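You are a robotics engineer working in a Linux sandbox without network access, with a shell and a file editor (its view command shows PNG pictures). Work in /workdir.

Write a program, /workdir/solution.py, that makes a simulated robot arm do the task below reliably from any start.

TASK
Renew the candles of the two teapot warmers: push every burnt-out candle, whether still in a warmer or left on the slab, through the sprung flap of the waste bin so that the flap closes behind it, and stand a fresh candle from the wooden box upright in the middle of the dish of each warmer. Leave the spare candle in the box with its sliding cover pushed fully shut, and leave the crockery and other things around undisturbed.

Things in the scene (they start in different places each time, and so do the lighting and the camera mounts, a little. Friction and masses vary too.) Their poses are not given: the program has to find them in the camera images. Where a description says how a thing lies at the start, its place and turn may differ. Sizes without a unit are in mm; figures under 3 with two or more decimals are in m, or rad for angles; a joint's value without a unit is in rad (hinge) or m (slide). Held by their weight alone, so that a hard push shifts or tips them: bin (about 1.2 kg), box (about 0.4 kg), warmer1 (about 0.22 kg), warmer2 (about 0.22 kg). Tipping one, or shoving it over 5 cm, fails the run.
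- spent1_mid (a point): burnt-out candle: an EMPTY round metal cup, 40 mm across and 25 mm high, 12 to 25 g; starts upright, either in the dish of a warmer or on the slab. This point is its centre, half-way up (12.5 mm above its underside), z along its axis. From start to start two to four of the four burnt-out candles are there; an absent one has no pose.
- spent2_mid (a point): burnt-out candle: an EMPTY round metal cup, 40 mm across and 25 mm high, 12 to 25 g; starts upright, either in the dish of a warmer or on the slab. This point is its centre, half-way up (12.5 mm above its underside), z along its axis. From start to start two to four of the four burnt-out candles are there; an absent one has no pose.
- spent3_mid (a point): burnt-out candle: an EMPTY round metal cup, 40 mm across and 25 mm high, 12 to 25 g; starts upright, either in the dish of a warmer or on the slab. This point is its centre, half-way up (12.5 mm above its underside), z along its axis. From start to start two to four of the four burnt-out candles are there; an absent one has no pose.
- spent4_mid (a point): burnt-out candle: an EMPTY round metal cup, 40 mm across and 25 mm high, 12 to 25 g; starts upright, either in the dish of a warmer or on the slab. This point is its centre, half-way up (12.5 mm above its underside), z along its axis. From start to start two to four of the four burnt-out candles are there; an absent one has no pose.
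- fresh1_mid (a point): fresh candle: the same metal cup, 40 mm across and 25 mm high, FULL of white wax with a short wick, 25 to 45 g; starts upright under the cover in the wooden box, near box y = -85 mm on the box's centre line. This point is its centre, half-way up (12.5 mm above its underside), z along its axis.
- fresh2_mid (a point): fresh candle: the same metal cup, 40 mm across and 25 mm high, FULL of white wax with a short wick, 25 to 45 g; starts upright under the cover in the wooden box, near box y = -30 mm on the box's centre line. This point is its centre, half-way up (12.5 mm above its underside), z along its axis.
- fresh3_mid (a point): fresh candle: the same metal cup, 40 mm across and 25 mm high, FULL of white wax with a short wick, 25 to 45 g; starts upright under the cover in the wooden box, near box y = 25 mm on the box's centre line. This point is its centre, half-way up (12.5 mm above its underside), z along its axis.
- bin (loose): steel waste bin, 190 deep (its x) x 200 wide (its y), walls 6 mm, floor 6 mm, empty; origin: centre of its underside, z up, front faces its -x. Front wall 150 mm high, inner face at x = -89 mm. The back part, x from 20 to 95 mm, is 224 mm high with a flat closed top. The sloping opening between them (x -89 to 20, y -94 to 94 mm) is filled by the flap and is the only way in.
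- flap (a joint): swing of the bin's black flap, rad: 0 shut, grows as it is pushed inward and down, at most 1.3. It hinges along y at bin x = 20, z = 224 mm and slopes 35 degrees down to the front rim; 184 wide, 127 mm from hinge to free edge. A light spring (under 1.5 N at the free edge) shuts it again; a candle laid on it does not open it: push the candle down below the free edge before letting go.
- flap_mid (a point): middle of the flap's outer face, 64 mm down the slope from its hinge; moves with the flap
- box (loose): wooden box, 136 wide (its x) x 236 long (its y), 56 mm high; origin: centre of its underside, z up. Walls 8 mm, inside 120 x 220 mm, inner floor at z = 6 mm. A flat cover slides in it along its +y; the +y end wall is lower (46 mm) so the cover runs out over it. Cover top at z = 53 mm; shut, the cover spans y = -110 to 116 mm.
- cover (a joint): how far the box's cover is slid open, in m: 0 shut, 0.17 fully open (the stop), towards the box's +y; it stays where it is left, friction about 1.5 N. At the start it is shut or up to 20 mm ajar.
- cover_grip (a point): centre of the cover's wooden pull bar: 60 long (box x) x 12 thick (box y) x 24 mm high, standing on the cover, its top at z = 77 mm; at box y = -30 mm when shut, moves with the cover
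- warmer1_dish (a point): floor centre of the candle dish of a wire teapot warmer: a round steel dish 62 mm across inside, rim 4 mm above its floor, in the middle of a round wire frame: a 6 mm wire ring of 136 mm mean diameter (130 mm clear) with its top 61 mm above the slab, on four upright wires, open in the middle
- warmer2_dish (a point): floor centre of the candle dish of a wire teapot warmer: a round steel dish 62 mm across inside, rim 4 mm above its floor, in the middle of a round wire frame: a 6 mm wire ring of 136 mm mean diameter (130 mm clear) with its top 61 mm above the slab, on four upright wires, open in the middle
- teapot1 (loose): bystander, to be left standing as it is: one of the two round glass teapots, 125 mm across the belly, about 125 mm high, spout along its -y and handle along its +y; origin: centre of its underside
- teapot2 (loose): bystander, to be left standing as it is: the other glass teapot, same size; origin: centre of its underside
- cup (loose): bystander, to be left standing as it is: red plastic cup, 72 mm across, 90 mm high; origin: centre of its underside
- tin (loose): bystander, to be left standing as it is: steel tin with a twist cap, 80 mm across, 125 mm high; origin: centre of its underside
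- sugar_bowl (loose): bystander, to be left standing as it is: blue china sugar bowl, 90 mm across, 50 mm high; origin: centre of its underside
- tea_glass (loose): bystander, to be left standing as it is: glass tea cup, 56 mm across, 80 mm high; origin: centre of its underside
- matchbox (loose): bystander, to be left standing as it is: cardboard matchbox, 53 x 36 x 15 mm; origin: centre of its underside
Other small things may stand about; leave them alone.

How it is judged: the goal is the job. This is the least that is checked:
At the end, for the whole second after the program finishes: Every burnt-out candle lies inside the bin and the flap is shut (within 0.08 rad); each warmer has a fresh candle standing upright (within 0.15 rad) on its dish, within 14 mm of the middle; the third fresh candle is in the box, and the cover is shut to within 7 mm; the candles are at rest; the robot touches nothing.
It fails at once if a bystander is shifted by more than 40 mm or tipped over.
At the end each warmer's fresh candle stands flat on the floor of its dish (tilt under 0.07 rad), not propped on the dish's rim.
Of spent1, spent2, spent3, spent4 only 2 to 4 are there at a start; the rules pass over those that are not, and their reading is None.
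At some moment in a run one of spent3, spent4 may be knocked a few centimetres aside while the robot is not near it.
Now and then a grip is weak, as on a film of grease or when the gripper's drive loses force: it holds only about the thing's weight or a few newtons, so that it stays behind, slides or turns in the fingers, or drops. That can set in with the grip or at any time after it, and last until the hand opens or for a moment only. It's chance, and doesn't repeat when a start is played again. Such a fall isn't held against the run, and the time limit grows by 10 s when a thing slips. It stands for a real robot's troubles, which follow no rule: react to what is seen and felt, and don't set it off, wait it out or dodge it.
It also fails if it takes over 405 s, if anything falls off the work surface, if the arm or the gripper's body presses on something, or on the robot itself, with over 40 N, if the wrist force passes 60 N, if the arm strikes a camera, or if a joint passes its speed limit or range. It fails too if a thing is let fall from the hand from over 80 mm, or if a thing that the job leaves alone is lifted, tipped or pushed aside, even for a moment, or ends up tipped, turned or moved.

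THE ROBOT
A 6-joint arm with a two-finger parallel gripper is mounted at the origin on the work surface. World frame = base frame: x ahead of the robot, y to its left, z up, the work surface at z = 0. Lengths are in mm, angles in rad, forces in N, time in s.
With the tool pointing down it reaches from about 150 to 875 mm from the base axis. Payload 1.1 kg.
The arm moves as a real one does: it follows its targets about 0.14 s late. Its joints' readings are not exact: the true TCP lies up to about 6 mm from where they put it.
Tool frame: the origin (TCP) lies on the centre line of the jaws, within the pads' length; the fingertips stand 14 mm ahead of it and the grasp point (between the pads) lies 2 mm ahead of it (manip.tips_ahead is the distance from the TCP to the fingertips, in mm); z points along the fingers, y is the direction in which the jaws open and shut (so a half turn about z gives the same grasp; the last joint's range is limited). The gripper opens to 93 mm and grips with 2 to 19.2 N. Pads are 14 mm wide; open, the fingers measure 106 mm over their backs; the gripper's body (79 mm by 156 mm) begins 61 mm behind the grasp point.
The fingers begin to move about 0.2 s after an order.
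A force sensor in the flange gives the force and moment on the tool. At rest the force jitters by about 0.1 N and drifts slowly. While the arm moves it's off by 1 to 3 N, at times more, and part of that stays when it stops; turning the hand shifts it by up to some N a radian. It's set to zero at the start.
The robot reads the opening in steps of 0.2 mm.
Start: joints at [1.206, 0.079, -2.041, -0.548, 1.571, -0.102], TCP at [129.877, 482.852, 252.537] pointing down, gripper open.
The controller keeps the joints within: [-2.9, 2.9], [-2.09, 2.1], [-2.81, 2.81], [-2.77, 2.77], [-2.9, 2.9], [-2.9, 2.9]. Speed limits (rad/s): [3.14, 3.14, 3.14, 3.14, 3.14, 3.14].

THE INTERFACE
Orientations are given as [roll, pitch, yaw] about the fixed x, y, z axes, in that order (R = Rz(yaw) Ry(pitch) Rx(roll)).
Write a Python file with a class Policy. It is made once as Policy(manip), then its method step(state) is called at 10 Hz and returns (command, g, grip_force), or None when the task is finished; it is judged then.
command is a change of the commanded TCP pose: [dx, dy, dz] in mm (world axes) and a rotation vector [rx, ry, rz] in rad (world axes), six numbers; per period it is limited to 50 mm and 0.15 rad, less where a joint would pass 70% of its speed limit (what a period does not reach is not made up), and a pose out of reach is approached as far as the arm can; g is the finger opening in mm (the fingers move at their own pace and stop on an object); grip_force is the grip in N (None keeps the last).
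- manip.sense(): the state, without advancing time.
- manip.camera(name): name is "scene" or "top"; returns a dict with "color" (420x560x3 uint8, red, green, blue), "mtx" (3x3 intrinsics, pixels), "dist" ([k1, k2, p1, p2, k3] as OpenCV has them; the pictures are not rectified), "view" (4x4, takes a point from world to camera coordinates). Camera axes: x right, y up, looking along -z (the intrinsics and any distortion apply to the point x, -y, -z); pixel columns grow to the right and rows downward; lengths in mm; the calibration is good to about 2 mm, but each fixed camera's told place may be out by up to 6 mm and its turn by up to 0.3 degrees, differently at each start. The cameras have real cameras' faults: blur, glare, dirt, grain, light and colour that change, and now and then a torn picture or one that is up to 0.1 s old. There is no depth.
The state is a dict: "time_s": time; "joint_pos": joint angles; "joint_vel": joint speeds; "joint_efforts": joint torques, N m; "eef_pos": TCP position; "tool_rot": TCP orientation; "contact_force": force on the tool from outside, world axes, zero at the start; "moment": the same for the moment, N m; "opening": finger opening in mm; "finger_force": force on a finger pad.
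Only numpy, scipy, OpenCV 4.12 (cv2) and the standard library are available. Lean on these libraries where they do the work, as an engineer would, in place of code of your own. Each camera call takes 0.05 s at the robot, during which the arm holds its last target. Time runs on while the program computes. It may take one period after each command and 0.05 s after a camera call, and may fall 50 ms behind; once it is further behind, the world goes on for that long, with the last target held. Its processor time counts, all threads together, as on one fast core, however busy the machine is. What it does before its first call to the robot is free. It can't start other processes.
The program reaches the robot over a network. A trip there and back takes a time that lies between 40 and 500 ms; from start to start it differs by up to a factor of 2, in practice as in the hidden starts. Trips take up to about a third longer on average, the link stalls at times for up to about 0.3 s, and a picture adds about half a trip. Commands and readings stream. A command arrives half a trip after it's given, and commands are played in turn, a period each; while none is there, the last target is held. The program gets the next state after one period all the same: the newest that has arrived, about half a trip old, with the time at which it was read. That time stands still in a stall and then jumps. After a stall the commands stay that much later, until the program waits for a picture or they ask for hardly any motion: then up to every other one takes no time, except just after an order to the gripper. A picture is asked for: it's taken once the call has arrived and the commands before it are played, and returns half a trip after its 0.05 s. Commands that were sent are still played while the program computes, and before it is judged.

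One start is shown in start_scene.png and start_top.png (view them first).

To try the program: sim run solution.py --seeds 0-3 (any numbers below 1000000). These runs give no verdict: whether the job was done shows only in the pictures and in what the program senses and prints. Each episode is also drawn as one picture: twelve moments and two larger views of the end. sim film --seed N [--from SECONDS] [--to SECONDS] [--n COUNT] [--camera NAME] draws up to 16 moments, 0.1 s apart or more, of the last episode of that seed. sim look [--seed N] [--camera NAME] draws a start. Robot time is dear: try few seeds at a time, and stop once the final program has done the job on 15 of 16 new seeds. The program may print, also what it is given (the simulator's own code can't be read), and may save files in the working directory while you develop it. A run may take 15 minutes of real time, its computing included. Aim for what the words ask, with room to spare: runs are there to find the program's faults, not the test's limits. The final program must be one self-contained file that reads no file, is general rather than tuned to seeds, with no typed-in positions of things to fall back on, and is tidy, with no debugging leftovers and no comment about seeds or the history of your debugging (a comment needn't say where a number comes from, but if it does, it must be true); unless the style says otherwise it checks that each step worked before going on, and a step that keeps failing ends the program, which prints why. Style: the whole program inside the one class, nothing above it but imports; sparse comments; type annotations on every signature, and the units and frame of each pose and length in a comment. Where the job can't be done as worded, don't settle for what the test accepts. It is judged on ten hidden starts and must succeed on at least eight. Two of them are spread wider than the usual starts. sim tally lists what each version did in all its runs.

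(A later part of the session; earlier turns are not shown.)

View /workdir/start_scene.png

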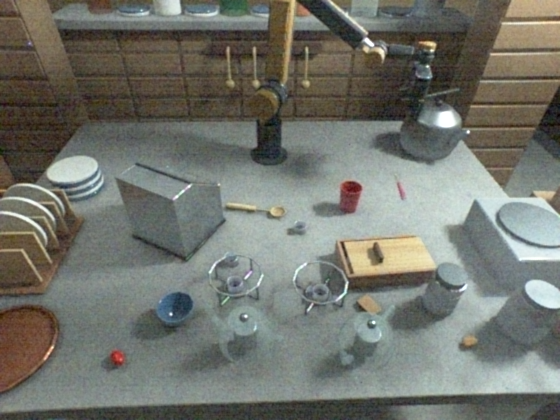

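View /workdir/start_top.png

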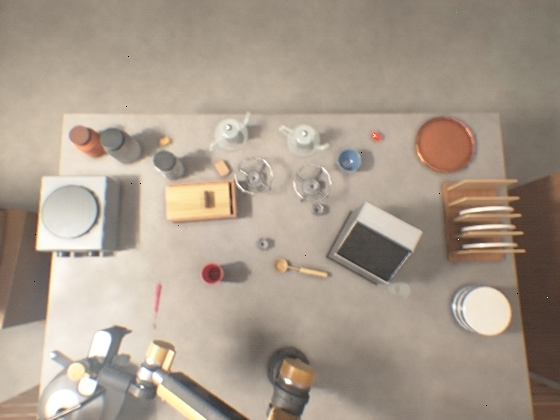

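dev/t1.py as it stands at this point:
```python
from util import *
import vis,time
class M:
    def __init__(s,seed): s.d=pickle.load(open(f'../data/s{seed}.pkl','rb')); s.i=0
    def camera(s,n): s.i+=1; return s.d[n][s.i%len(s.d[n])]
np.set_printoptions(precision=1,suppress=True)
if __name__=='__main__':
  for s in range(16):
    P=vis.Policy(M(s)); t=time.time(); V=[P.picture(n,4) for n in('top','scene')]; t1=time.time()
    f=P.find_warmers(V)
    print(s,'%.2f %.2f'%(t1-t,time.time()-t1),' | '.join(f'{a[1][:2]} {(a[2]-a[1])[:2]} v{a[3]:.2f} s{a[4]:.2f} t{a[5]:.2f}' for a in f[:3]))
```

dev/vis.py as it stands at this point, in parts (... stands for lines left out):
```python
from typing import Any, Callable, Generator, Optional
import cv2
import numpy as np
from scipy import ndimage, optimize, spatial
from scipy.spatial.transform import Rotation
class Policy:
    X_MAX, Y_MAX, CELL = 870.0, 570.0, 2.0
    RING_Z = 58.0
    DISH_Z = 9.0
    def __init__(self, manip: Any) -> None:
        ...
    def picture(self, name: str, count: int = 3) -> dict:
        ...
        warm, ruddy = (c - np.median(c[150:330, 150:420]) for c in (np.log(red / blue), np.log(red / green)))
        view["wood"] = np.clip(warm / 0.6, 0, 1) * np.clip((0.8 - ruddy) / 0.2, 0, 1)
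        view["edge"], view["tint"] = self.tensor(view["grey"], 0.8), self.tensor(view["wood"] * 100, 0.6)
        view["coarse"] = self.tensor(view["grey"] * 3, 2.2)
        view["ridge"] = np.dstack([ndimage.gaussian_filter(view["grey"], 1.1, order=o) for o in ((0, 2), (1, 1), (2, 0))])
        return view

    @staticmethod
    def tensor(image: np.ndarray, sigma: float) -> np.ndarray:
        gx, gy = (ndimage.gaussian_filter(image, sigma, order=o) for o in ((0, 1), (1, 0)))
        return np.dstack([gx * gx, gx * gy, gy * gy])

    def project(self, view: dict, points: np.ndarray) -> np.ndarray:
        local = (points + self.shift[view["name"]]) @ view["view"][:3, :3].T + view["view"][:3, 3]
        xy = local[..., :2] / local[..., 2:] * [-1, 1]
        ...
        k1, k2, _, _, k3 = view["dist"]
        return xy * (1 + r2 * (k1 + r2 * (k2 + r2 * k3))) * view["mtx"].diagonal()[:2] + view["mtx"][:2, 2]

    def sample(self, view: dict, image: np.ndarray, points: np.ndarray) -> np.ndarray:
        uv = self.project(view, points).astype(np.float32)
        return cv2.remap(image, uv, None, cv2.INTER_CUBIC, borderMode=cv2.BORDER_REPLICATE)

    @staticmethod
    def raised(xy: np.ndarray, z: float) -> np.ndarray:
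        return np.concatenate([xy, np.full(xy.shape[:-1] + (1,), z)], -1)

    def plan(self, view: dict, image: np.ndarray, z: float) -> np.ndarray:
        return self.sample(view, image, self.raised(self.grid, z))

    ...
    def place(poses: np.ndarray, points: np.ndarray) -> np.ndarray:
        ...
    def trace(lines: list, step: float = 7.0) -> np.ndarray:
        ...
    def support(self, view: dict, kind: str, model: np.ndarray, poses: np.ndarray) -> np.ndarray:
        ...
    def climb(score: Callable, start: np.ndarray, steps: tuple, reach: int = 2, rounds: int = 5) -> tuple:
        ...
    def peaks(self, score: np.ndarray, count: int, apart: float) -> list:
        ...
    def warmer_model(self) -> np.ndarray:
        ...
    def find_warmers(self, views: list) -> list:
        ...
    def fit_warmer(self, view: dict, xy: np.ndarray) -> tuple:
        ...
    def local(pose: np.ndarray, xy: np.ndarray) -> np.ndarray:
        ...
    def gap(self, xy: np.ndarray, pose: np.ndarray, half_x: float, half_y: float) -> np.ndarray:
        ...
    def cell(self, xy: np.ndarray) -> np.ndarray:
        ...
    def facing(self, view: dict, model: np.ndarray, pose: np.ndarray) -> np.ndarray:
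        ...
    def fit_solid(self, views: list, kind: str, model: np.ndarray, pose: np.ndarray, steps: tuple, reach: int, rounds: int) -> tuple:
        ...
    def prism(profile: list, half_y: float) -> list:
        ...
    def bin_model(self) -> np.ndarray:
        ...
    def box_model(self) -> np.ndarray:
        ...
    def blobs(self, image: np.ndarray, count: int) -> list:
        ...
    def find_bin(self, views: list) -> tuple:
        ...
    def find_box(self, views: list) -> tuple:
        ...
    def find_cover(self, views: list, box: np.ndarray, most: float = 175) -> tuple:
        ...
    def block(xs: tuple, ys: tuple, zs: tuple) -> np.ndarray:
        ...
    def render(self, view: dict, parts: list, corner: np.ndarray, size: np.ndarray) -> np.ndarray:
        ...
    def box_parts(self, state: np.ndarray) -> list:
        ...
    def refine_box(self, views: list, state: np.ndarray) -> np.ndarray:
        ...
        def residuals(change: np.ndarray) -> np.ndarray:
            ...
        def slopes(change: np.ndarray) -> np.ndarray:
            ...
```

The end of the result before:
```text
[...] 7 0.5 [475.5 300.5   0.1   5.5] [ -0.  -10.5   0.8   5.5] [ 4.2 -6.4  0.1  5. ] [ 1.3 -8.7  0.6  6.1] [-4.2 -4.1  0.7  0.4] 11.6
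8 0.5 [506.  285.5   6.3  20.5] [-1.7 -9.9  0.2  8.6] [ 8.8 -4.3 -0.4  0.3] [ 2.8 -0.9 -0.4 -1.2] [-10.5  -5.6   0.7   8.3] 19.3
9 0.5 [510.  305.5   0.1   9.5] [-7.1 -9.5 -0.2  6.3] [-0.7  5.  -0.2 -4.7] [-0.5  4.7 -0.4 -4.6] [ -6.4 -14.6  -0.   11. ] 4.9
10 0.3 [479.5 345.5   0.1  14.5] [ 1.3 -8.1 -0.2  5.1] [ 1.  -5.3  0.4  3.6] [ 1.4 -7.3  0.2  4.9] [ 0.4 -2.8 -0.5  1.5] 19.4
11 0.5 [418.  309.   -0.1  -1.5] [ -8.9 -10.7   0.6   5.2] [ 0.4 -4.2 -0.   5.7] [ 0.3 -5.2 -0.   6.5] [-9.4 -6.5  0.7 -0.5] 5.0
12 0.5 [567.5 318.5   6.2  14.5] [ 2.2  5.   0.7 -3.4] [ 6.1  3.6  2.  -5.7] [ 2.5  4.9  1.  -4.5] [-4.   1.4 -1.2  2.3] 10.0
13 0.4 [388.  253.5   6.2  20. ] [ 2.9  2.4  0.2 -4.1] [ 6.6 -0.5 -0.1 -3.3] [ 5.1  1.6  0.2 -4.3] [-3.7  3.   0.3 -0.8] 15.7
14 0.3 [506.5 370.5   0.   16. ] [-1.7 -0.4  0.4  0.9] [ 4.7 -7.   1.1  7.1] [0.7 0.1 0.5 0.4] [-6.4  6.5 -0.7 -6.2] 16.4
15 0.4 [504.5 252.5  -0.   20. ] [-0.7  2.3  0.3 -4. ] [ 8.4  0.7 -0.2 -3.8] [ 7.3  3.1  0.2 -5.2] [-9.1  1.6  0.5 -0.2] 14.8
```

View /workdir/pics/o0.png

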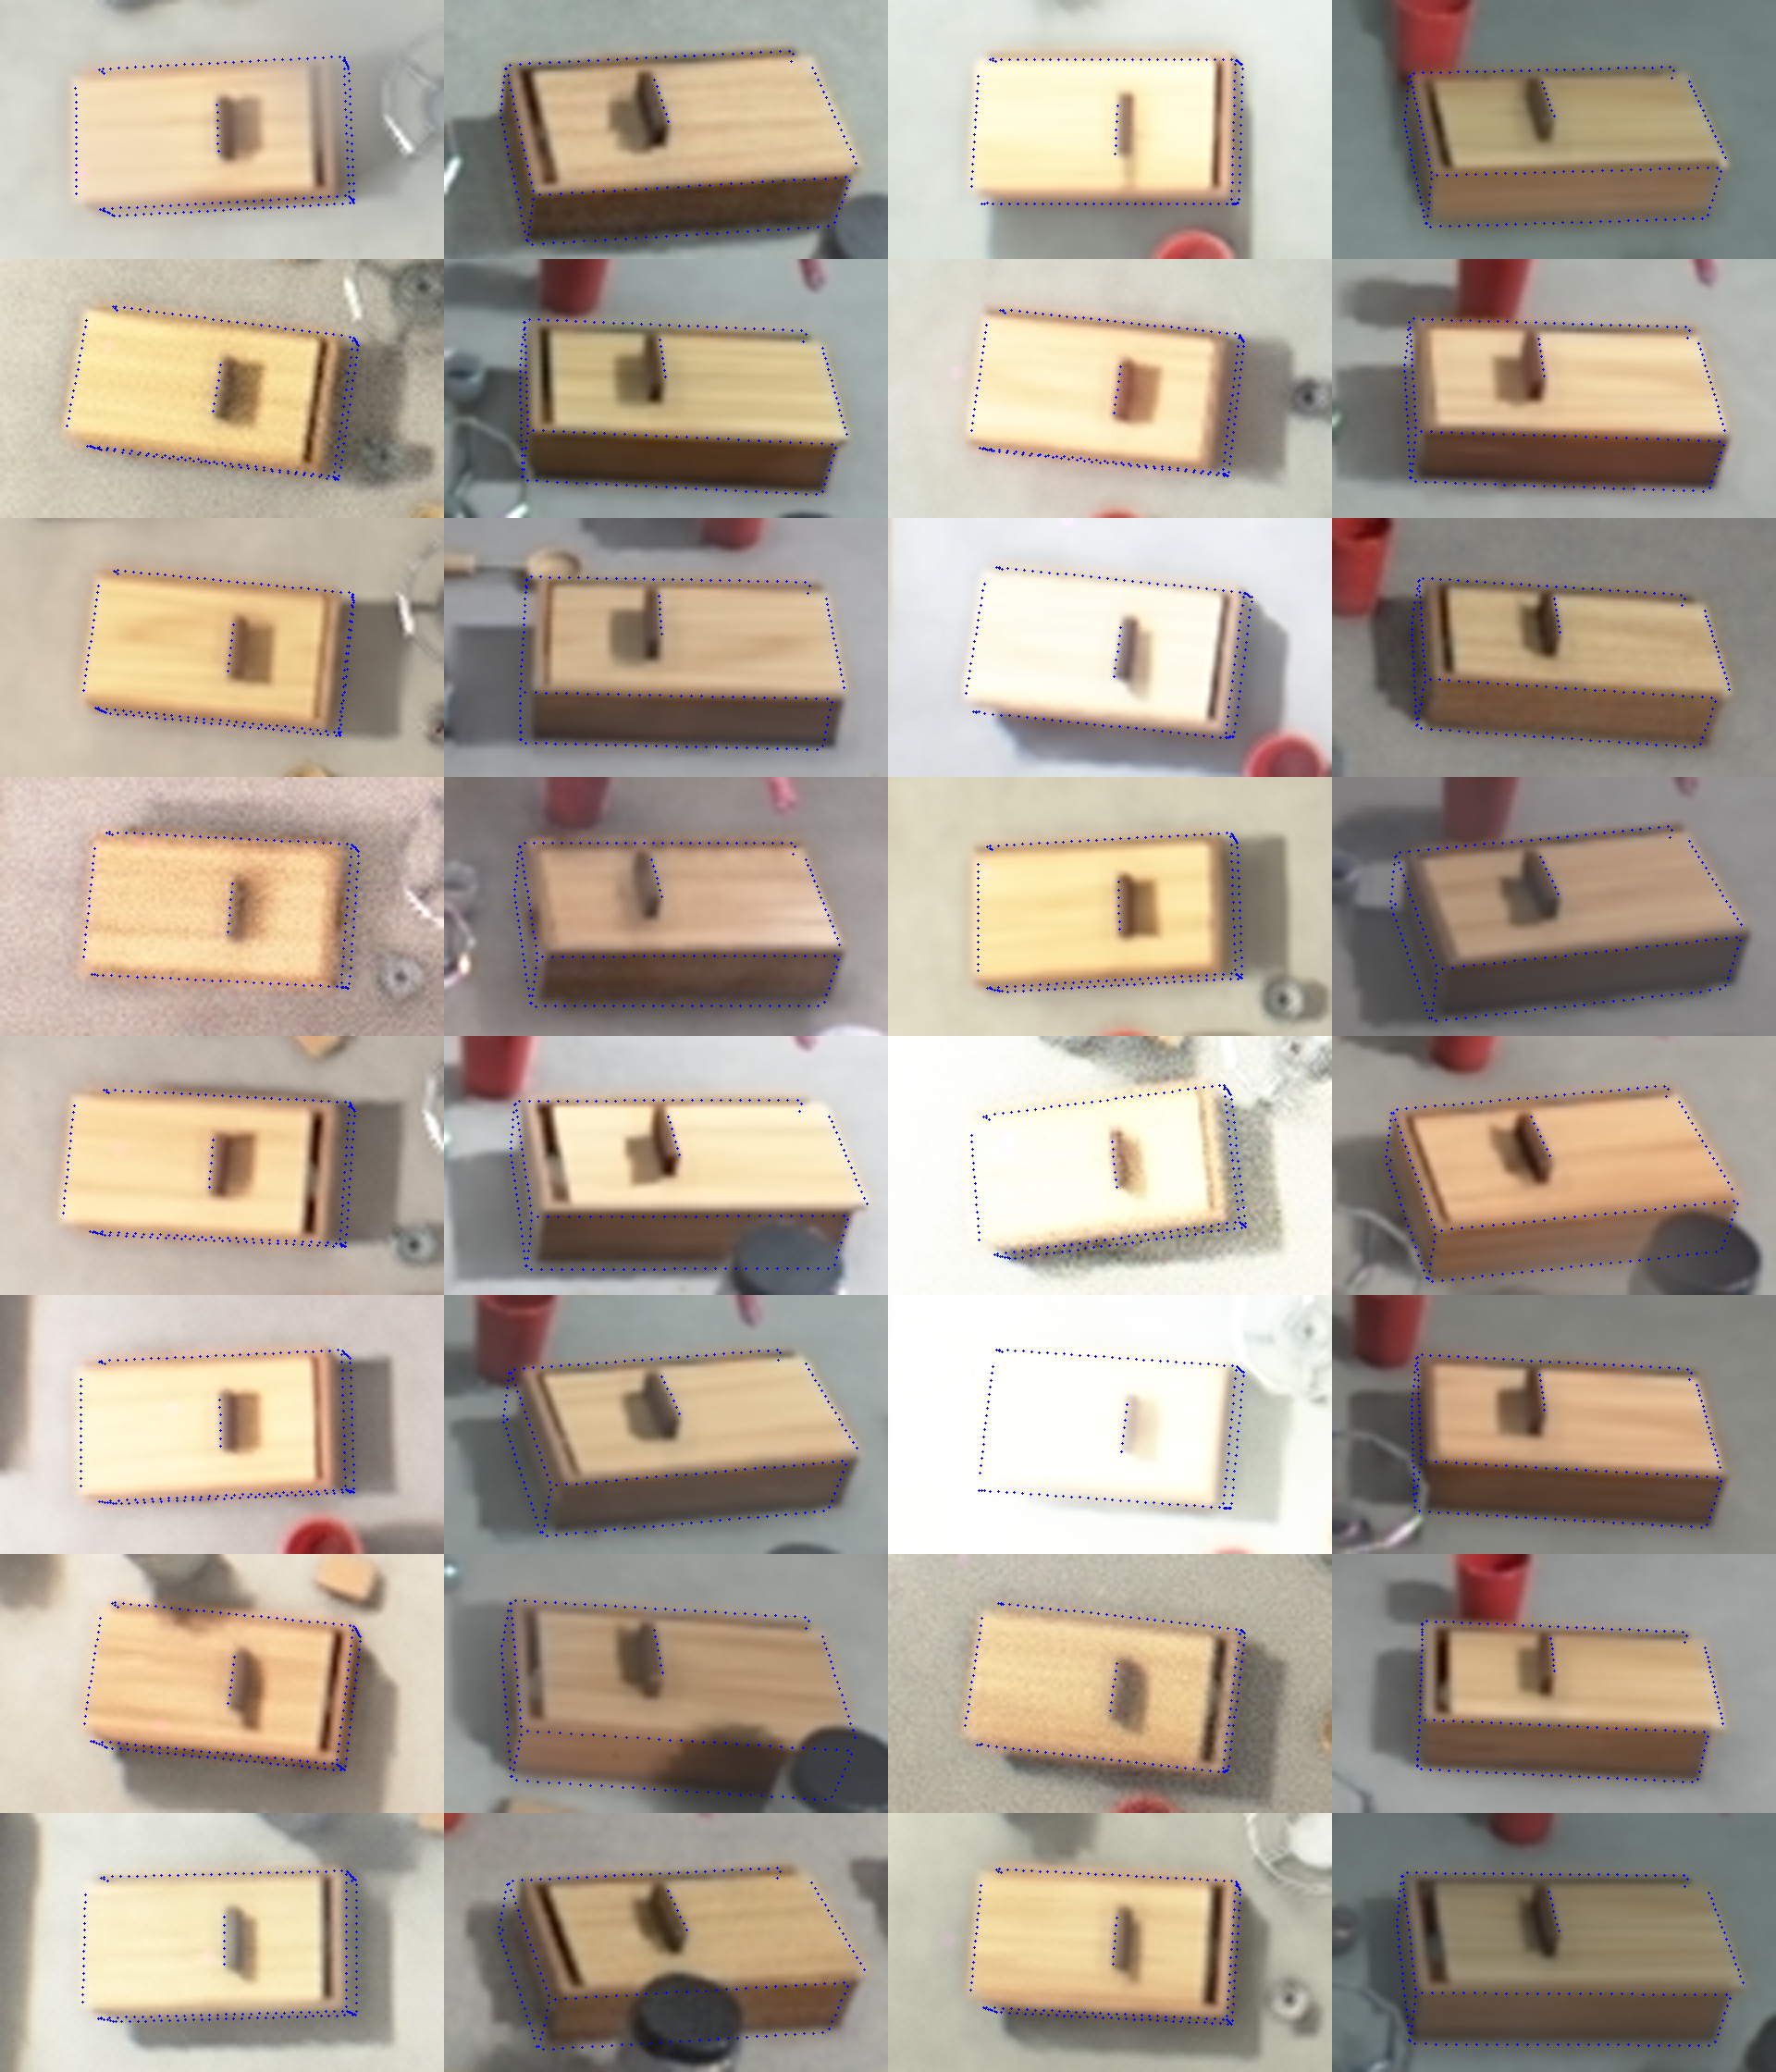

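```bash
cd /workdir/dev; python3 - <<'E'
s=open('vis.py').read()
s=s[:s.index("    @staticmethod\n    def block")]
open('vis.py','w').write(s)
E
cat > t4.py <<'E'
from t1 import *
import os
def setup(s):
    P=vis.Policy(M(s)); V=[P.picture(n,4) for n in('top','scene')]; 
    P.bin,qb=P.find_bin(V); P.box,d,qx=P.find_box(V)
    f=P.find_warmers(V)
    W=np.array([a[0] for a in f[:2]]); m=P.warmer_model()
    sh,q=P.climb(lambda p:sum(P.support(V[0],'ridge',m,w+p) for w in W),[0,0,0],(2.5,2.5,0),10,1)
    sh,q=P.climb(lambda p:sum(P.support(V[0],'ridge',m,w+p) for w in W),sh,(1,1,0))
    P.shift['top']=sh; P.warmers=W
    return P,V
def sh(im,dx,dy): return cv2.warpAffine(im,np.float32([[1,0,dy/2],[0,1,dx/2]]),im.shape[::-1],borderMode=cv2.BORDER_REPLICATE)
if __name__=='__main__':
  rows=[]
  for s in range(16):
    P,V=setup(s); v=V[0]
    g=P.plan(v,cv2.GaussianBlur(v['grey'],(0,0),.7),10)
    ring=np.array([sh(g,11*np.cos(a),11*np.sin(a)) for a in np.arange(12)*np.pi/6])
    w=np.sort(ring,0)[:4].mean(0)-g
    w[(P.gap(P.grid,P.box,68,118)<10)|(P.gap(P.grid,P.bin,95,100)<10)|(P.grid[...,0]<270)|(np.linalg.norm(P.grid,axis=-1)>800)]=-1e9
    row=[]
    for xy,val in P.peaks(w,8,30):
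        ims=[]
        for u in V:
            a=cv2.resize(cv2.getRectSubPix(u['color'],(25,25),tuple(P.project(u,np.r_[xy,10]))),(110,110),interpolation=cv2.INTER_CUBIC); ims.append(a)
        a=np.hstack(ims); cv2.putText(a,'%d %.0f'%(s,val),(2,12),0,.5,(255,0,0)); row.append(a)
    rows.append(np.hstack(row))
  save('o0',np.vstack(rows))
E
OMP_NUM_THREADS=1 python3 t4.py
```

View /workdir/pics/o0.png

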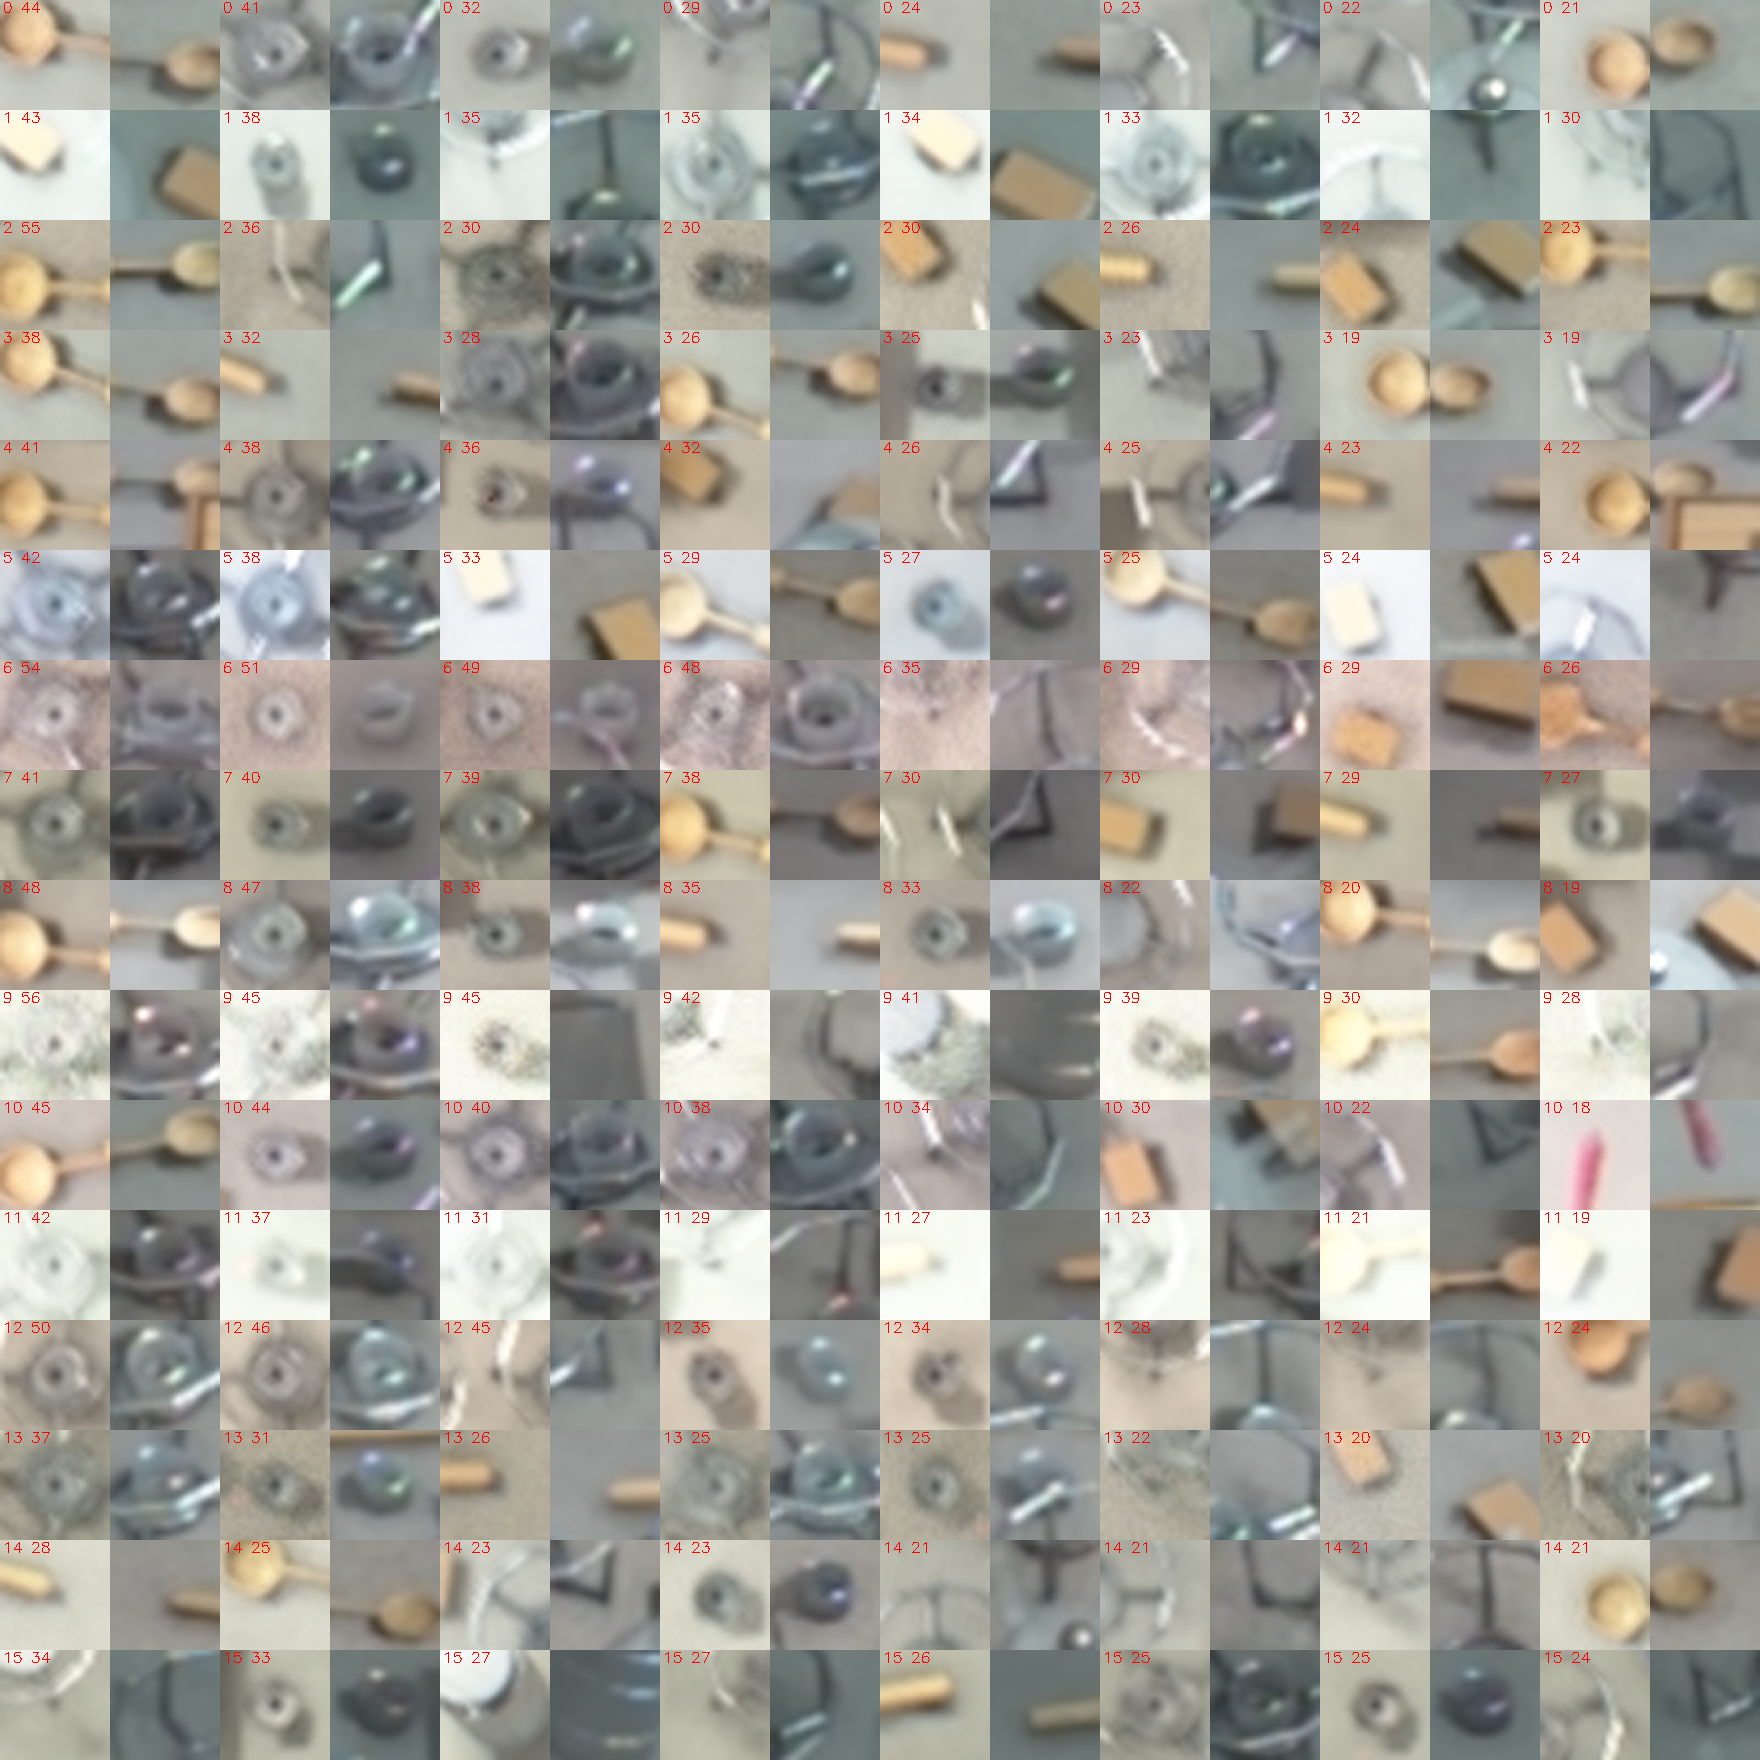

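```bash
cd /workdir/dev; cat > t5.py <<'E'
from t4 import *
def circ(P,r,z,n=24):
    a=np.arange(n+1)*2*np.pi/n
    return P.trace([P.raised(r*np.c_[np.cos(a),np.sin(a)],z)],100)
for s in range(16):
    P,V=setup(s); v=V[0]
    g=P.plan(v,cv2.GaussianBlur(v['grey'],(0,0),.7),8)
    ring=np.array([sh(g,11*np.cos(a),11*np.sin(a)) for a in np.arange(12)*np.pi/6])
    w=np.sort(ring,0)[:4].mean(0)-g
    w[(P.gap(P.grid,P.box,68,118)<10)|(P.gap(P.grid,P.bin,95,100)<10)|(P.grid[...,0]<250)|(np.linalg.norm(P.grid,axis=-1)>850)]=-1e9
    col=cv2.GaussianBlur(v['color'],(0,0),1.2); col=np.log(col+20); col-=col.mean(2,keepdims=True); col-=np.median(col[150:330,150:420],(0,1)); col=np.linalg.norm(col,axis=2)
    colp=P.plan(v,col,15)
    dw=np.min([np.linalg.norm(P.grid-q[:2],axis=-1) for q in P.warmers],0)
    for q in P.warmers:
        m=np.linalg.norm(P.grid-q[:2],axis=-1)<14; k=np.where(m,w,-99).argmax(); print('   W',s,w.ravel()[k].round(0),P.grid.reshape(-1,2)[k]-q[:2])
    w[dw<80]=-1e9
    for xy,val in P.peaks(w,14,25):
        if val<10: break
        c=colp[np.linalg.norm(P.grid-xy,axis=-1)<26]
        if np.percentile(c,90)>.2: continue
        p=np.r_[xy,0]
        f=[P.climb(lambda p:P.support(v,k,circ(P,r,z),p),p,(1.5,1.5,0),2,1) for k,r,z in(('edge',21,18),('ridge',19,18),('ridge',23,18))]
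        e=P.sample(V[1],np.sqrt(V[1]['edge'][...,0]+V[1]['edge'][...,2]),P.raised(P.grid[np.linalg.norm(P.grid-xy,axis=-1)<20][None],15)).mean()
        print(s,xy,'wick %.0f col %.2f'%(val,np.percentile(c,90)),['%.2f'%a[1] for a in f],(f[0][0]-p)[:2],'%.1f'%e)
E
OMP_NUM_THREADS=1 python3 t5.py > t5.log; grep W t5.log | sort -k3 -n; grep -v W t5.log
```

```text
   W 4 -6.0 [-0.8 -9. ]
   W 2 -3.0 [-11.6  -4.2]
   W 0 -2.0 [-11.  -1.]
   W 14 -2.0 [-0.9  6.2]
   W 3 -2.0 [-5.2 -6.6]
   W 15 -1.0 [-7.1  2.9]
   W 8 -1.0 [-11.6  -4.2]
   W 14 19.0 [-0.1  5.5]
   W 13 25.0 [ 0.1 -2. ]
   W 15 25.0 [-5.5  3.8]
   W 3 29.0 [-7.4  0.4]
   W 2 30.0 [6.9 0.9]
   W 11 31.0 [-1.1 -0.5]
   W 1 33.0 [-3.6 -1.9]
   W 1 35.0 [ 2.6 -5.6]
   W 13 37.0 [-3.4  4.2]
   W 5 37.0 [ 0.1 -0.9]
   W 10 38.0 [-4.2  3.1]
   W 7 38.0 [-1.5 -3.2]
   W 0 39.0 [-9.6 -2. ]
   W 10 39.0 [-0.4  5.4]
   W 4 39.0 [9.9 3.8]
   W 7 40.0 [6.4 2.2]
   W 5 41.0 [ 2.4 -0.8]
   W 11 42.0 [ 4.4 -3.9]
   W 12 44.0 [-2.6  7.2]
   W 9 46.0 [-0.6  4.1]
   W 6 48.0 [ 0.1 -4. ]
   W 8 48.0 [ 4.4 -7.1]
   W 12 49.0 [1.8 6.4]
   W 6 54.0 [-5.9 -7.2]
   W 9 56.0 [-7.4  2.4]
0 [356.  22.] wick 39 col 0.19 ['-0.07', '0.19', '-0.07'] [3. 3.] 13.8
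0 [ 488. -164.] wick 32 col 0.04 ['1.00', '0.47', '0.54'] [-1.5 -1.5] 11.3
0 [ 320. -124.] wick 24 col 0.15 ['0.15', '0.38', '0.17'] [-3.  3.] 7.1
0 [798.  90.] wick 20 col 0.06 ['0.53', '0.59', '0.69'] [-3.  3.] 4.9
0 [ 434. -420.] wick 15 col 0.07 ['0.18', '0.41', '0.11'] [3. 0.] 1.5
0 [344. -12.] wick 13 col 0.15 ['0.06', '-0.05', '-0.09'] [-1.5  3. ] 11.1
0 [712. 218.] wick 12 col 0.20 ['0.43', '0.21', '0.15'] [3. 3.] 7.8
0 [806.  30.] wick 12 col 0.05 ['0.31', '0.26', '0.20'] [ 1.5 -3. ] 3.4
1 [706. 222.] wick 43 col 0.09 ['0.50', '0.39', '0.32'] [3. 3.] 7.7
1 [432.  56.] wick 38 col 0.04 ['0.80', '0.48', '0.57'] [ 1.5 -1.5] 11.0
1 [704. 254.] wick 33 col 0.10 ['0.11', '0.31', '0.19'] [ 3. -3.] 3.0
1 [794. 138.] wick 21 col 0.02 ['0.11', '0.18', '0.07'] [ 3.  -1.5] 2.1
1 [288.  -6.] wick 19 col 0.14 ['0.05', '0.19', '0.02'] [3. 3.] 6.5
1 [ 442. -280.] wick 16 col 0.03 ['-0.09', '0.26', '0.11'] [ 0. -3.] 6.2
1 [706. 356.] wick 16 col 0.10 ['-0.17', '0.03', '-0.04'] [3. 3.] 5.1
1 [688. 398.] wick 16 col 0.09 ['-0.18', '0.11', '-0.02'] [ 3. -3.] 4.6
1 [278. -86.] wick 15 col 0.15 ['-0.02', '0.04', '0.04'] [3. 3.] 8.8
1 [ 518. -270.] wick 15 col 0.01 ['-0.13', '-0.12', '-0.12'] [ 0. -3.] 0.7
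1 [280.  36.] wick 15 col 0.14 ['-0.14', '-0.06', '-0.09'] [ 3. -3.] 6.2
1 [290. -46.] wick 11 col 0.12 ['-0.30', '-0.14', '-0.15'] [3. 3.] 8.4
1 [474. 420.] wick 11 col 0.13 ['-0.06', '0.03', '-0.06'] [-1.5 -3. ] 2.0
1 [ 536. -252.] wick 11 col 0.01 ['-0.14', '-0.03', '-0.07'] [ 3. -3.] 0.6
2 [352.  40.] wick 55 col 0.19 ['-0.14', '0.05', '-0.04'] [3. 3.] 17.8
2 [326.  44.] wick 44 col 0.20 ['0.21', '0.48', '0.19'] [3. 3.] 5.4
2 [ 438. -210.] wick 30 col 0.06 ['1.00', '0.28', '0.39'] [-1.5  3. ] 12.9
2 [ 332. -110.] wick 25 col 0.14 ['0.06', '0.25', '0.03'] [3. 3.] 5.2
2 [ 806. -110.] wick 22 col 0.07 ['0.57', '0.49', '0.45'] [1.5 3. ] 4.0
2 [818. 104.] wick 17 col 0.07 ['0.85', '0.38', '0.62'] [1.5 3. ] 3.3
2 [418. 124.] wick 17 col 0.05 ['0.16', '0.19', '0.21'] [-3.  -1.5] 10.8
2 [ 762. -128.] wick 12 col 0.07 ['0.25', '0.16', '0.09'] [-1.5 -3. ] 5.6
2 [ 448. -422.] wick 12 col 0.08 ['0.19', '0.36', '0.14'] [3. 3.] 0.5
3 [314.  14.] wick 38 col 0.19 ['-0.17', '0.14', '0.03'] [3. 3.] 6.3
3 [ 278. -134.] wick 32 col 0.14 ['0.13', '0.27', '0.08'] [-3.  3.] 6.4
3 [346.  10.] wick 26 col 0.18 ['0.14', '0.46', '0.19'] [-1.5  3. ] 20.5
3 [488.  78.] wick 25 col 0.04 ['0.79', '0.40', '0.41'] [-3. -3.] 12.3
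3 [828. 134.] wick 24 col 0.07 ['0.35', '0.61', '0.59'] [-1.5  3. ] 3.6
3 [566. 398.] wick 17 col 0.17 ['-0.16', '0.07', '-0.10'] [ 1.5 -3. ] 8.6
3 [758. 364.] wick 11 col 0.08 ['0.39', '0.19', '0.29'] [3. 3.] 1.9
3 [ 294. -116.] wick 10 col 0.19 ['0.12', '-0.04', '0.06'] [1.5 3. ] 16.7
3 [306. -82.] wick 10 col 0.19 ['-0.01', '-0.02', '-0.05'] [3.  1.5] 18.4
4 [368.  44.] wick 41 col 0.19 ['-0.17', '0.12', '-0.05'] [-3.  3.] 16.6
4 [428. -56.] wick 36 col 0.04 ['0.74', '0.29', '0.39'] [ 0. -3.] 14.2
4 [344.  48.] wick 32 col 0.19 ['0.05', '0.44', '0.10'] [0. 3.] 8.4
4 [670. 154.] wick 32 col 0.20 ['0.64', '0.44', '0.33'] [3. 3.] 5.6
4 [ 340. -102.] wick 23 col 0.15 ['0.20', '0.41', '0.14'] [-1.5  3. ] 7.6
4 [844. -94.] wick 22 col 0.09 ['0.40', '0.56', '0.43'] [-1.5  0. ] 3.2
4 [836. 152.] wick 22 col 0.09 ['0.68', '0.62', '0.64'] [-3.  3.] 4.0
4 [ 610. -144.] wick 20 col 0.03 ['0.26', '0.26', '0.07'] [ 3. -3.] 3.3
4 [692. 346.] wick 13 col 0.09 ['0.12', '0.17', '0.24'] [-3.  3.] 1.7
5 [648. 186.] wick 32 col 0.08 ['0.33', '0.25', '0.23'] [ 3. -3.] 4.3
5 [326. -32.] wick 30 col 0.14 ['-0.16', '0.13', '0.02'] [-3.  3.] 11.4
5 [ 256. -162.] wick 29 col 0.12 ['0.12', '0.23', '0.05'] [3. 3.] 5.7
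5 [ 376. -200.] wick 28 col 0.09 ['0.96', '0.42', '0.44'] [-3.   1.5] 11.9
5 [300. -16.] wick 25 col 0.15 ['0.09', '0.23', '0.04'] [3. 3.] 5.8
5 [690. 176.] wick 24 col 0.09 ['0.02', '0.09', '0.07'] [3. 3.] 15.6
5 [702. 380.] wick 22 col 0.08 ['0.11', '0.04', '0.01'] [ 1.5 -1.5] 6.2
5 [278. -88.] wick 21 col 0.15 ['0.12', '0.12', '0.11'] [1.5 1.5] 5.5
5 [ 260. -132.] wick 21 col 0.15 ['0.12', '0.12', '0.08'] [ 3. -3.] 5.5
5 [ 810. -114.] wick 20 col 0.04 ['0.56', '0.51', '0.40'] [-3.  3.] 3.2
5 [328.  20.] wick 19 col 0.19 ['0.29', '0.14', '0.14'] [ 1.5 -3. ] 5.0
5 [748. 344.] wick 15 col 0.09 ['0.05', '0.10', '0.05'] [-3.  3.] 9.3
5 [720. 350.] wick 14 col 0.10 ['0.07', '0.04', '0.05'] [3.  1.5] 2.8
5 [802.  84.] wick 14 col 0.03 ['0.37', '0.53', '0.37'] [-1.5 -3. ] 3.6
6 [ 410. -186.] wick 50 col 0.06 ['0.70', '0.57', '0.85'] [ 1.5 -3. ] 7.7
6 [398. 134.] wick 49 col 0.05 ['0.62', '0.57', '0.76'] [ 3. -3.] 8.0
6 [ 834. -162.] wick 20 col 0.09 ['0.33', '0.45', '0.43'] [-1.5 -3. ] 4.7
6 [ 392. -204.] wick 17 col 0.06 ['0.16', '0.26', '0.07'] [-3.  3.] 3.6
6 [ 274. -124.] wick 15 col 0.14 ['0.30', '0.15', '0.10'] [-3. -3.] 14.4
6 [256. -86.] wick 14 col 0.16 ['0.10', '0.12', '0.10'] [ 3. -3.] 4.4
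6 [ 342. -486.] wick 14 col 0.06 ['0.19', '0.17', '0.20'] [-3. -3.] 0.8
7 [ 380. -186.] wick 40 col 0.06 ['0.93', '0.27', '0.36'] [-3.  0.] 8.1
7 [308.  32.] wick 38 col 0.19 ['-0.03', '0.16', '0.05'] [-3.  3.] 10.1
7 [684. 196.] wick 30 col 0.20 ['0.22', '0.38', '0.27'] [-3.  3.] 8.5
7 [ 270. -112.] wick 29 col 0.14 ['0.19', '0.23', '0.09'] [3. 3.] 6.6
7 [398. 126.] wick 27 col 0.05 ['1.14', '0.54', '0.62'] [ 0.  -1.5] 7.8
7 [838. 134.] wick 18 col 0.07 ['0.65', '0.53', '0.65'] [-3.  3.] 3.1
7 [538. 432.] wick 14 col 0.16 ['-0.12', '0.02', '-0.08'] [ 3. -3.] 5.7
7 [298.  -2.] wick 12 col 0.13 ['-0.03', '-0.02', '-0.08'] [-3.  3.] 11.0
7 [748. 330.] wick 11 col 0.09 ['0.34', '0.19', '0.31'] [3. 3.] 0.7
8 [306.  -4.] wick 48 col 0.13 ['-0.16', '0.22', '0.06'] [ 3. -3.] 16.5
8 [282.   0.] wick 41 col 0.14 ['-0.14', '0.25', '-0.08'] [-3. -3.] 6.8
8 [436.  92.] wick 38 col 0.07 ['0.68', '0.31', '0.46'] [-3. -3.] 17.6
8 [ 278. -152.] wick 36 col 0.12 ['-0.02', '0.20', '-0.02'] [3. 3.] 5.5
8 [ 466. -122.] wick 33 col 0.08 ['0.82', '0.40', '0.40'] [-1.5  1.5] 15.5
8 [812. 122.] wick 26 col 0.09 ['0.36', '0.46', '0.42'] [-3. -3.] 3.8
8 [ 838. -108.] wick 17 col 0.08 ['0.47', '0.43', '0.34'] [-3. -3.] 5.2
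8 [806.  54.] wick 15 col 0.07 ['0.40', '0.30', '0.25'] [-3. -3.] 2.5
8 [ 784. -128.] wick 14 col 0.09 ['0.10', '0.17', '0.13'] [-3. -3.] 6.0
8 [ 620. -318.] wick 11 col 0.06 ['-0.13', '-0.09', '-0.05'] [-3.  3.] 10.9
9 [ 412. -188.] wick 45 col 0.03 ['1.14', '0.35', '0.46'] [-1.5  0. ] 1.2
9 [680. 360.] wick 40 col 0.06 ['0.03', '-0.04', '-0.02'] [-3.  3.] 1.7
9 [458. -54.] wick 40 col 0.02 ['1.15', '0.33', '0.49'] [0. 0.] 11.7
9 [340.  18.] wick 30 col 0.10 ['0.14', '0.19', '0.13'] [-3.  3.] 5.0
9 [322.  34.] wick 24 col 0.10 ['0.08', '0.17', '0.08'] [3.  1.5] 4.1
9 [704. 348.] wick 24 col 0.06 ['-0.01', '0.13', '0.03'] [-3.   1.5] 4.8
9 [ 440. -316.] wick 23 col 0.03 ['0.15', '0.29', '0.03'] [ 3. -3.] 1.1
9 [284. 464.] wick 19 col 0.13 ['0.06', '0.19', '0.10'] [-3.   1.5] 10.7
9 [364.  20.] wick 18 col 0.11 ['-0.08', '-0.02', '-0.09'] [ 3. -3.] 13.0
9 [ 484. -218.] wick 17 col 0.03 ['0.00', '0.07', '-0.03'] [ 1.5 -1.5] 1.3
9 [670. 382.] wick 17 col 0.06 ['0.14', '0.33', '0.09'] [-3. -3.] 6.5
9 [640. 330.] wick 16 col 0.03 ['0.34', '0.11', '0.25'] [3. 3.] 3.6
10 [ 426. -160.] wick 45 col 0.06 ['0.79', '0.57', '0.61'] [0. 3.] 10.0
10 [360.  30.] wick 45 col 0.15 ['-0.08', '0.09', '-0.00'] [-3.   1.5] 17.0
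10 [336.  26.] wick 19 col 0.15 ['0.09', '0.12', '-0.01'] [-1.5  3. ] 6.7
10 [696. 156.] wick 17 col 0.19 ['0.04', '0.14', '-0.02'] [3.  1.5] 8.2
10 [ 826. -174.] wick 15 col 0.07 ['0.10', '0.12', '0.15'] [-3.  -1.5] 5.2
10 [758. 330.] wick 14 col 0.05 ['-0.10', '0.10', '-0.07'] [-3.  -1.5] 4.9
10 [ 354. -454.] wick 14 col 0.08 ['0.25', '0.21', '0.09'] [3. 0.] 0.6
10 [370.  -6.] wick 14 col 0.14 ['-0.14', '0.01', '-0.01'] [3. 0.] 11.0
10 [696. 326.] wick 13 col 0.06 ['0.02', '0.14', '0.13'] [ 3. -3.] 6.0
10 [368. -92.] wick 13 col 0.19 ['0.18', '0.17', '0.10'] [ 3. -3.] 5.9
11 [416. -78.] wick 37 col 0.02 ['0.68', '0.22', '0.25'] [-3. -3.] 8.7
11 [ 320. -116.] wick 28 col 0.05 ['0.01', '0.28', '0.05'] [3. 3.] 3.6
11 [294.  30.] wick 21 col 0.04 ['0.02', '0.11', '0.02'] [-3.  3.] 7.4
11 [ 808. -228.] wick 20 col 0.02 ['0.21', '0.37', '0.27'] [-3. -3.] 1.9
11 [662. 130.] wick 19 col 0.04 ['0.20', '0.43', '0.17'] [-3.  3.] 10.2
11 [736. 384.] wick 16 col 0.03 ['0.00', '0.09', '0.06'] [3. 3.] 2.3
11 [ 772. -216.] wick 12 col 0.03 ['0.18', '0.28', '0.19'] [3. 0.] 4.1
11 [308. -86.] wick 11 col 0.06 ['-0.13', '0.03', '-0.07'] [3.  1.5] 4.7
11 [306. -62.] wick 11 col 0.06 ['-0.17', '-0.06', '-0.08'] [3. 3.] 5.1
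11 [710. 410.] wick 10 col 0.03 ['-0.09', '-0.02', '-0.03'] [ 3. -3.] 3.4
11 [302.  -2.] wick 10 col 0.04 ['-0.07', '-0.01', '-0.08'] [3.  1.5] 6.1
12 [844.  88.] wick 52 col 0.09 ['0.33', '0.64', '0.45'] [-3. -3.] 2.3
12 [410. 166.] wick 35 col 0.05 ['1.15', '0.61', '0.48'] [0.  1.5] 10.7
12 [480. -90.] wick 34 col 0.04 ['0.84', '0.25', '0.29'] [ 0.  -1.5] 12.7
12 [738. 394.] wick 24 col 0.11 ['0.25', '0.06', '0.15'] [3. 0.] 6.9
12 [668. 224.] wick 22 col 0.19 ['-0.04', '0.04', '0.05'] [ 3. -3.] 2.7
12 [662. 190.] wick 21 col 0.16 ['0.45', '0.38', '0.30'] [3. 3.] 6.2
12 [720. 410.] wick 17 col 0.11 ['0.11', '0.16', '0.12'] [3. 3.] 6.9
12 [656. 440.] wick 16 col 0.16 ['-0.06', '0.24', '0.21'] [ 3. -3.] 2.5
12 [348. -42.] wick 14 col 0.20 ['0.10', '0.22', '0.13'] [3. 3.] 3.7
13 [416. -88.] wick 31 col 0.06 ['1.01', '0.48', '0.45'] [0.  1.5] 11.1
13 [ 340. -150.] wick 26 col 0.15 ['0.03', '0.14', '-0.04'] [3. 3.] 3.4
13 [440. -18.] wick 25 col 0.06 ['0.88', '0.69', '0.51'] [-3.   1.5] 15.1
13 [834. 132.] wick 22 col 0.08 ['0.26', '0.45', '0.46'] [ 3. -3.] 3.3
13 [ 802. -118.] wick 21 col 0.07 ['0.45', '0.58', '0.44'] [ 0. -3.] 3.3
13 [622. 168.] wick 20 col 0.11 ['0.33', '0.25', '0.27'] [3. 3.] 2.8
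13 [690. 364.] wick 19 col 0.13 ['-0.04', '0.11', '0.06'] [-3.  3.] 6.2
13 [ 336. -116.] wick 14 col 0.19 ['-0.09', '0.04', '-0.01'] [ 1.5 -1.5] 6.2
13 [338. -40.] wick 14 col 0.15 ['-0.21', '-0.14', '-0.12'] [ 3. -3.] 6.5
13 [654. 158.] wick 13 col 0.12 ['0.12', '0.02', '0.05'] [-1.5  3. ] 14.2
14 [ 292. -124.] wick 28 col 0.13 ['0.04', '0.14', '0.03'] [3. 3.] 3.8
14 [808. 150.] wick 28 col 0.07 ['0.53', '0.49', '0.48'] [1.5 0. ] 3.6
14 [310.  32.] wick 25 col 0.17 ['0.17', '0.34', '0.11'] [3. 3.] 2.3
14 [462. -64.] wick 23 col 0.05 ['1.35', '0.33', '0.45'] [-3. -3.] 9.4
14 [340.  22.] wick 20 col 0.19 ['0.07', '0.03', '0.09'] [-3.  3.] 10.5
14 [ 784. -134.] wick 17 col 0.07 ['0.54', '0.52', '0.59'] [0. 3.] 4.6
14 [306. -40.] wick 16 col 0.18 ['-0.03', '0.07', '0.04'] [ 3. -3.] 3.9
14 [666. 148.] wick 16 col 0.16 ['0.15', '0.18', '0.02'] [-3.  3.] 9.8
14 [634. 152.] wick 14 col 0.15 ['0.23', '0.18', '0.16'] [3.  1.5] 7.8
14 [706. 310.] wick 14 col 0.09 ['-0.03', '0.05', '-0.10'] [-3.  3.] 8.2
14 [ 290. -100.] wick 12 col 0.17 ['0.04', '0.06', '0.21'] [3.  1.5] 3.8
15 [838. 140.] wick 35 col 0.06 ['0.31', '0.67', '0.43'] [-3.  3.] 2.0
15 [458.  82.] wick 33 col 0.02 ['0.88', '0.44', '0.53'] [ 1.5 -1.5] 5.7
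15 [700. 380.] wick 27 col 0.10 ['0.07', '0.23', '0.10'] [3. 3.] 2.7
15 [ 838. -130.] wick 26 col 0.03 ['0.35', '0.52', '0.37'] [-1.5  3. ] 2.2
15 [448. -58.] wick 25 col 0.02 ['1.28', '0.70', '0.61'] [-1.5 -1.5] 7.3
15 [692. 410.] wick 23 col 0.07 ['0.04', '0.12', '0.02'] [0. 0.] 8.0
15 [670. 192.] wick 21 col 0.17 ['0.15', '0.12', '0.08'] [-1.5  3. ] 5.4
15 [ 778. -178.] wick 19 col 0.03 ['0.26', '0.40', '0.23'] [-3.  3.] 2.1
15 [434.  64.] wick 15 col 0.02 ['0.72', '0.49', '0.45'] [3.  1.5] 7.7
15 [298.   6.] wick 14 col 0.13 ['-0.11', '-0.00', '-0.02'] [-3.  3.] 1.6
```

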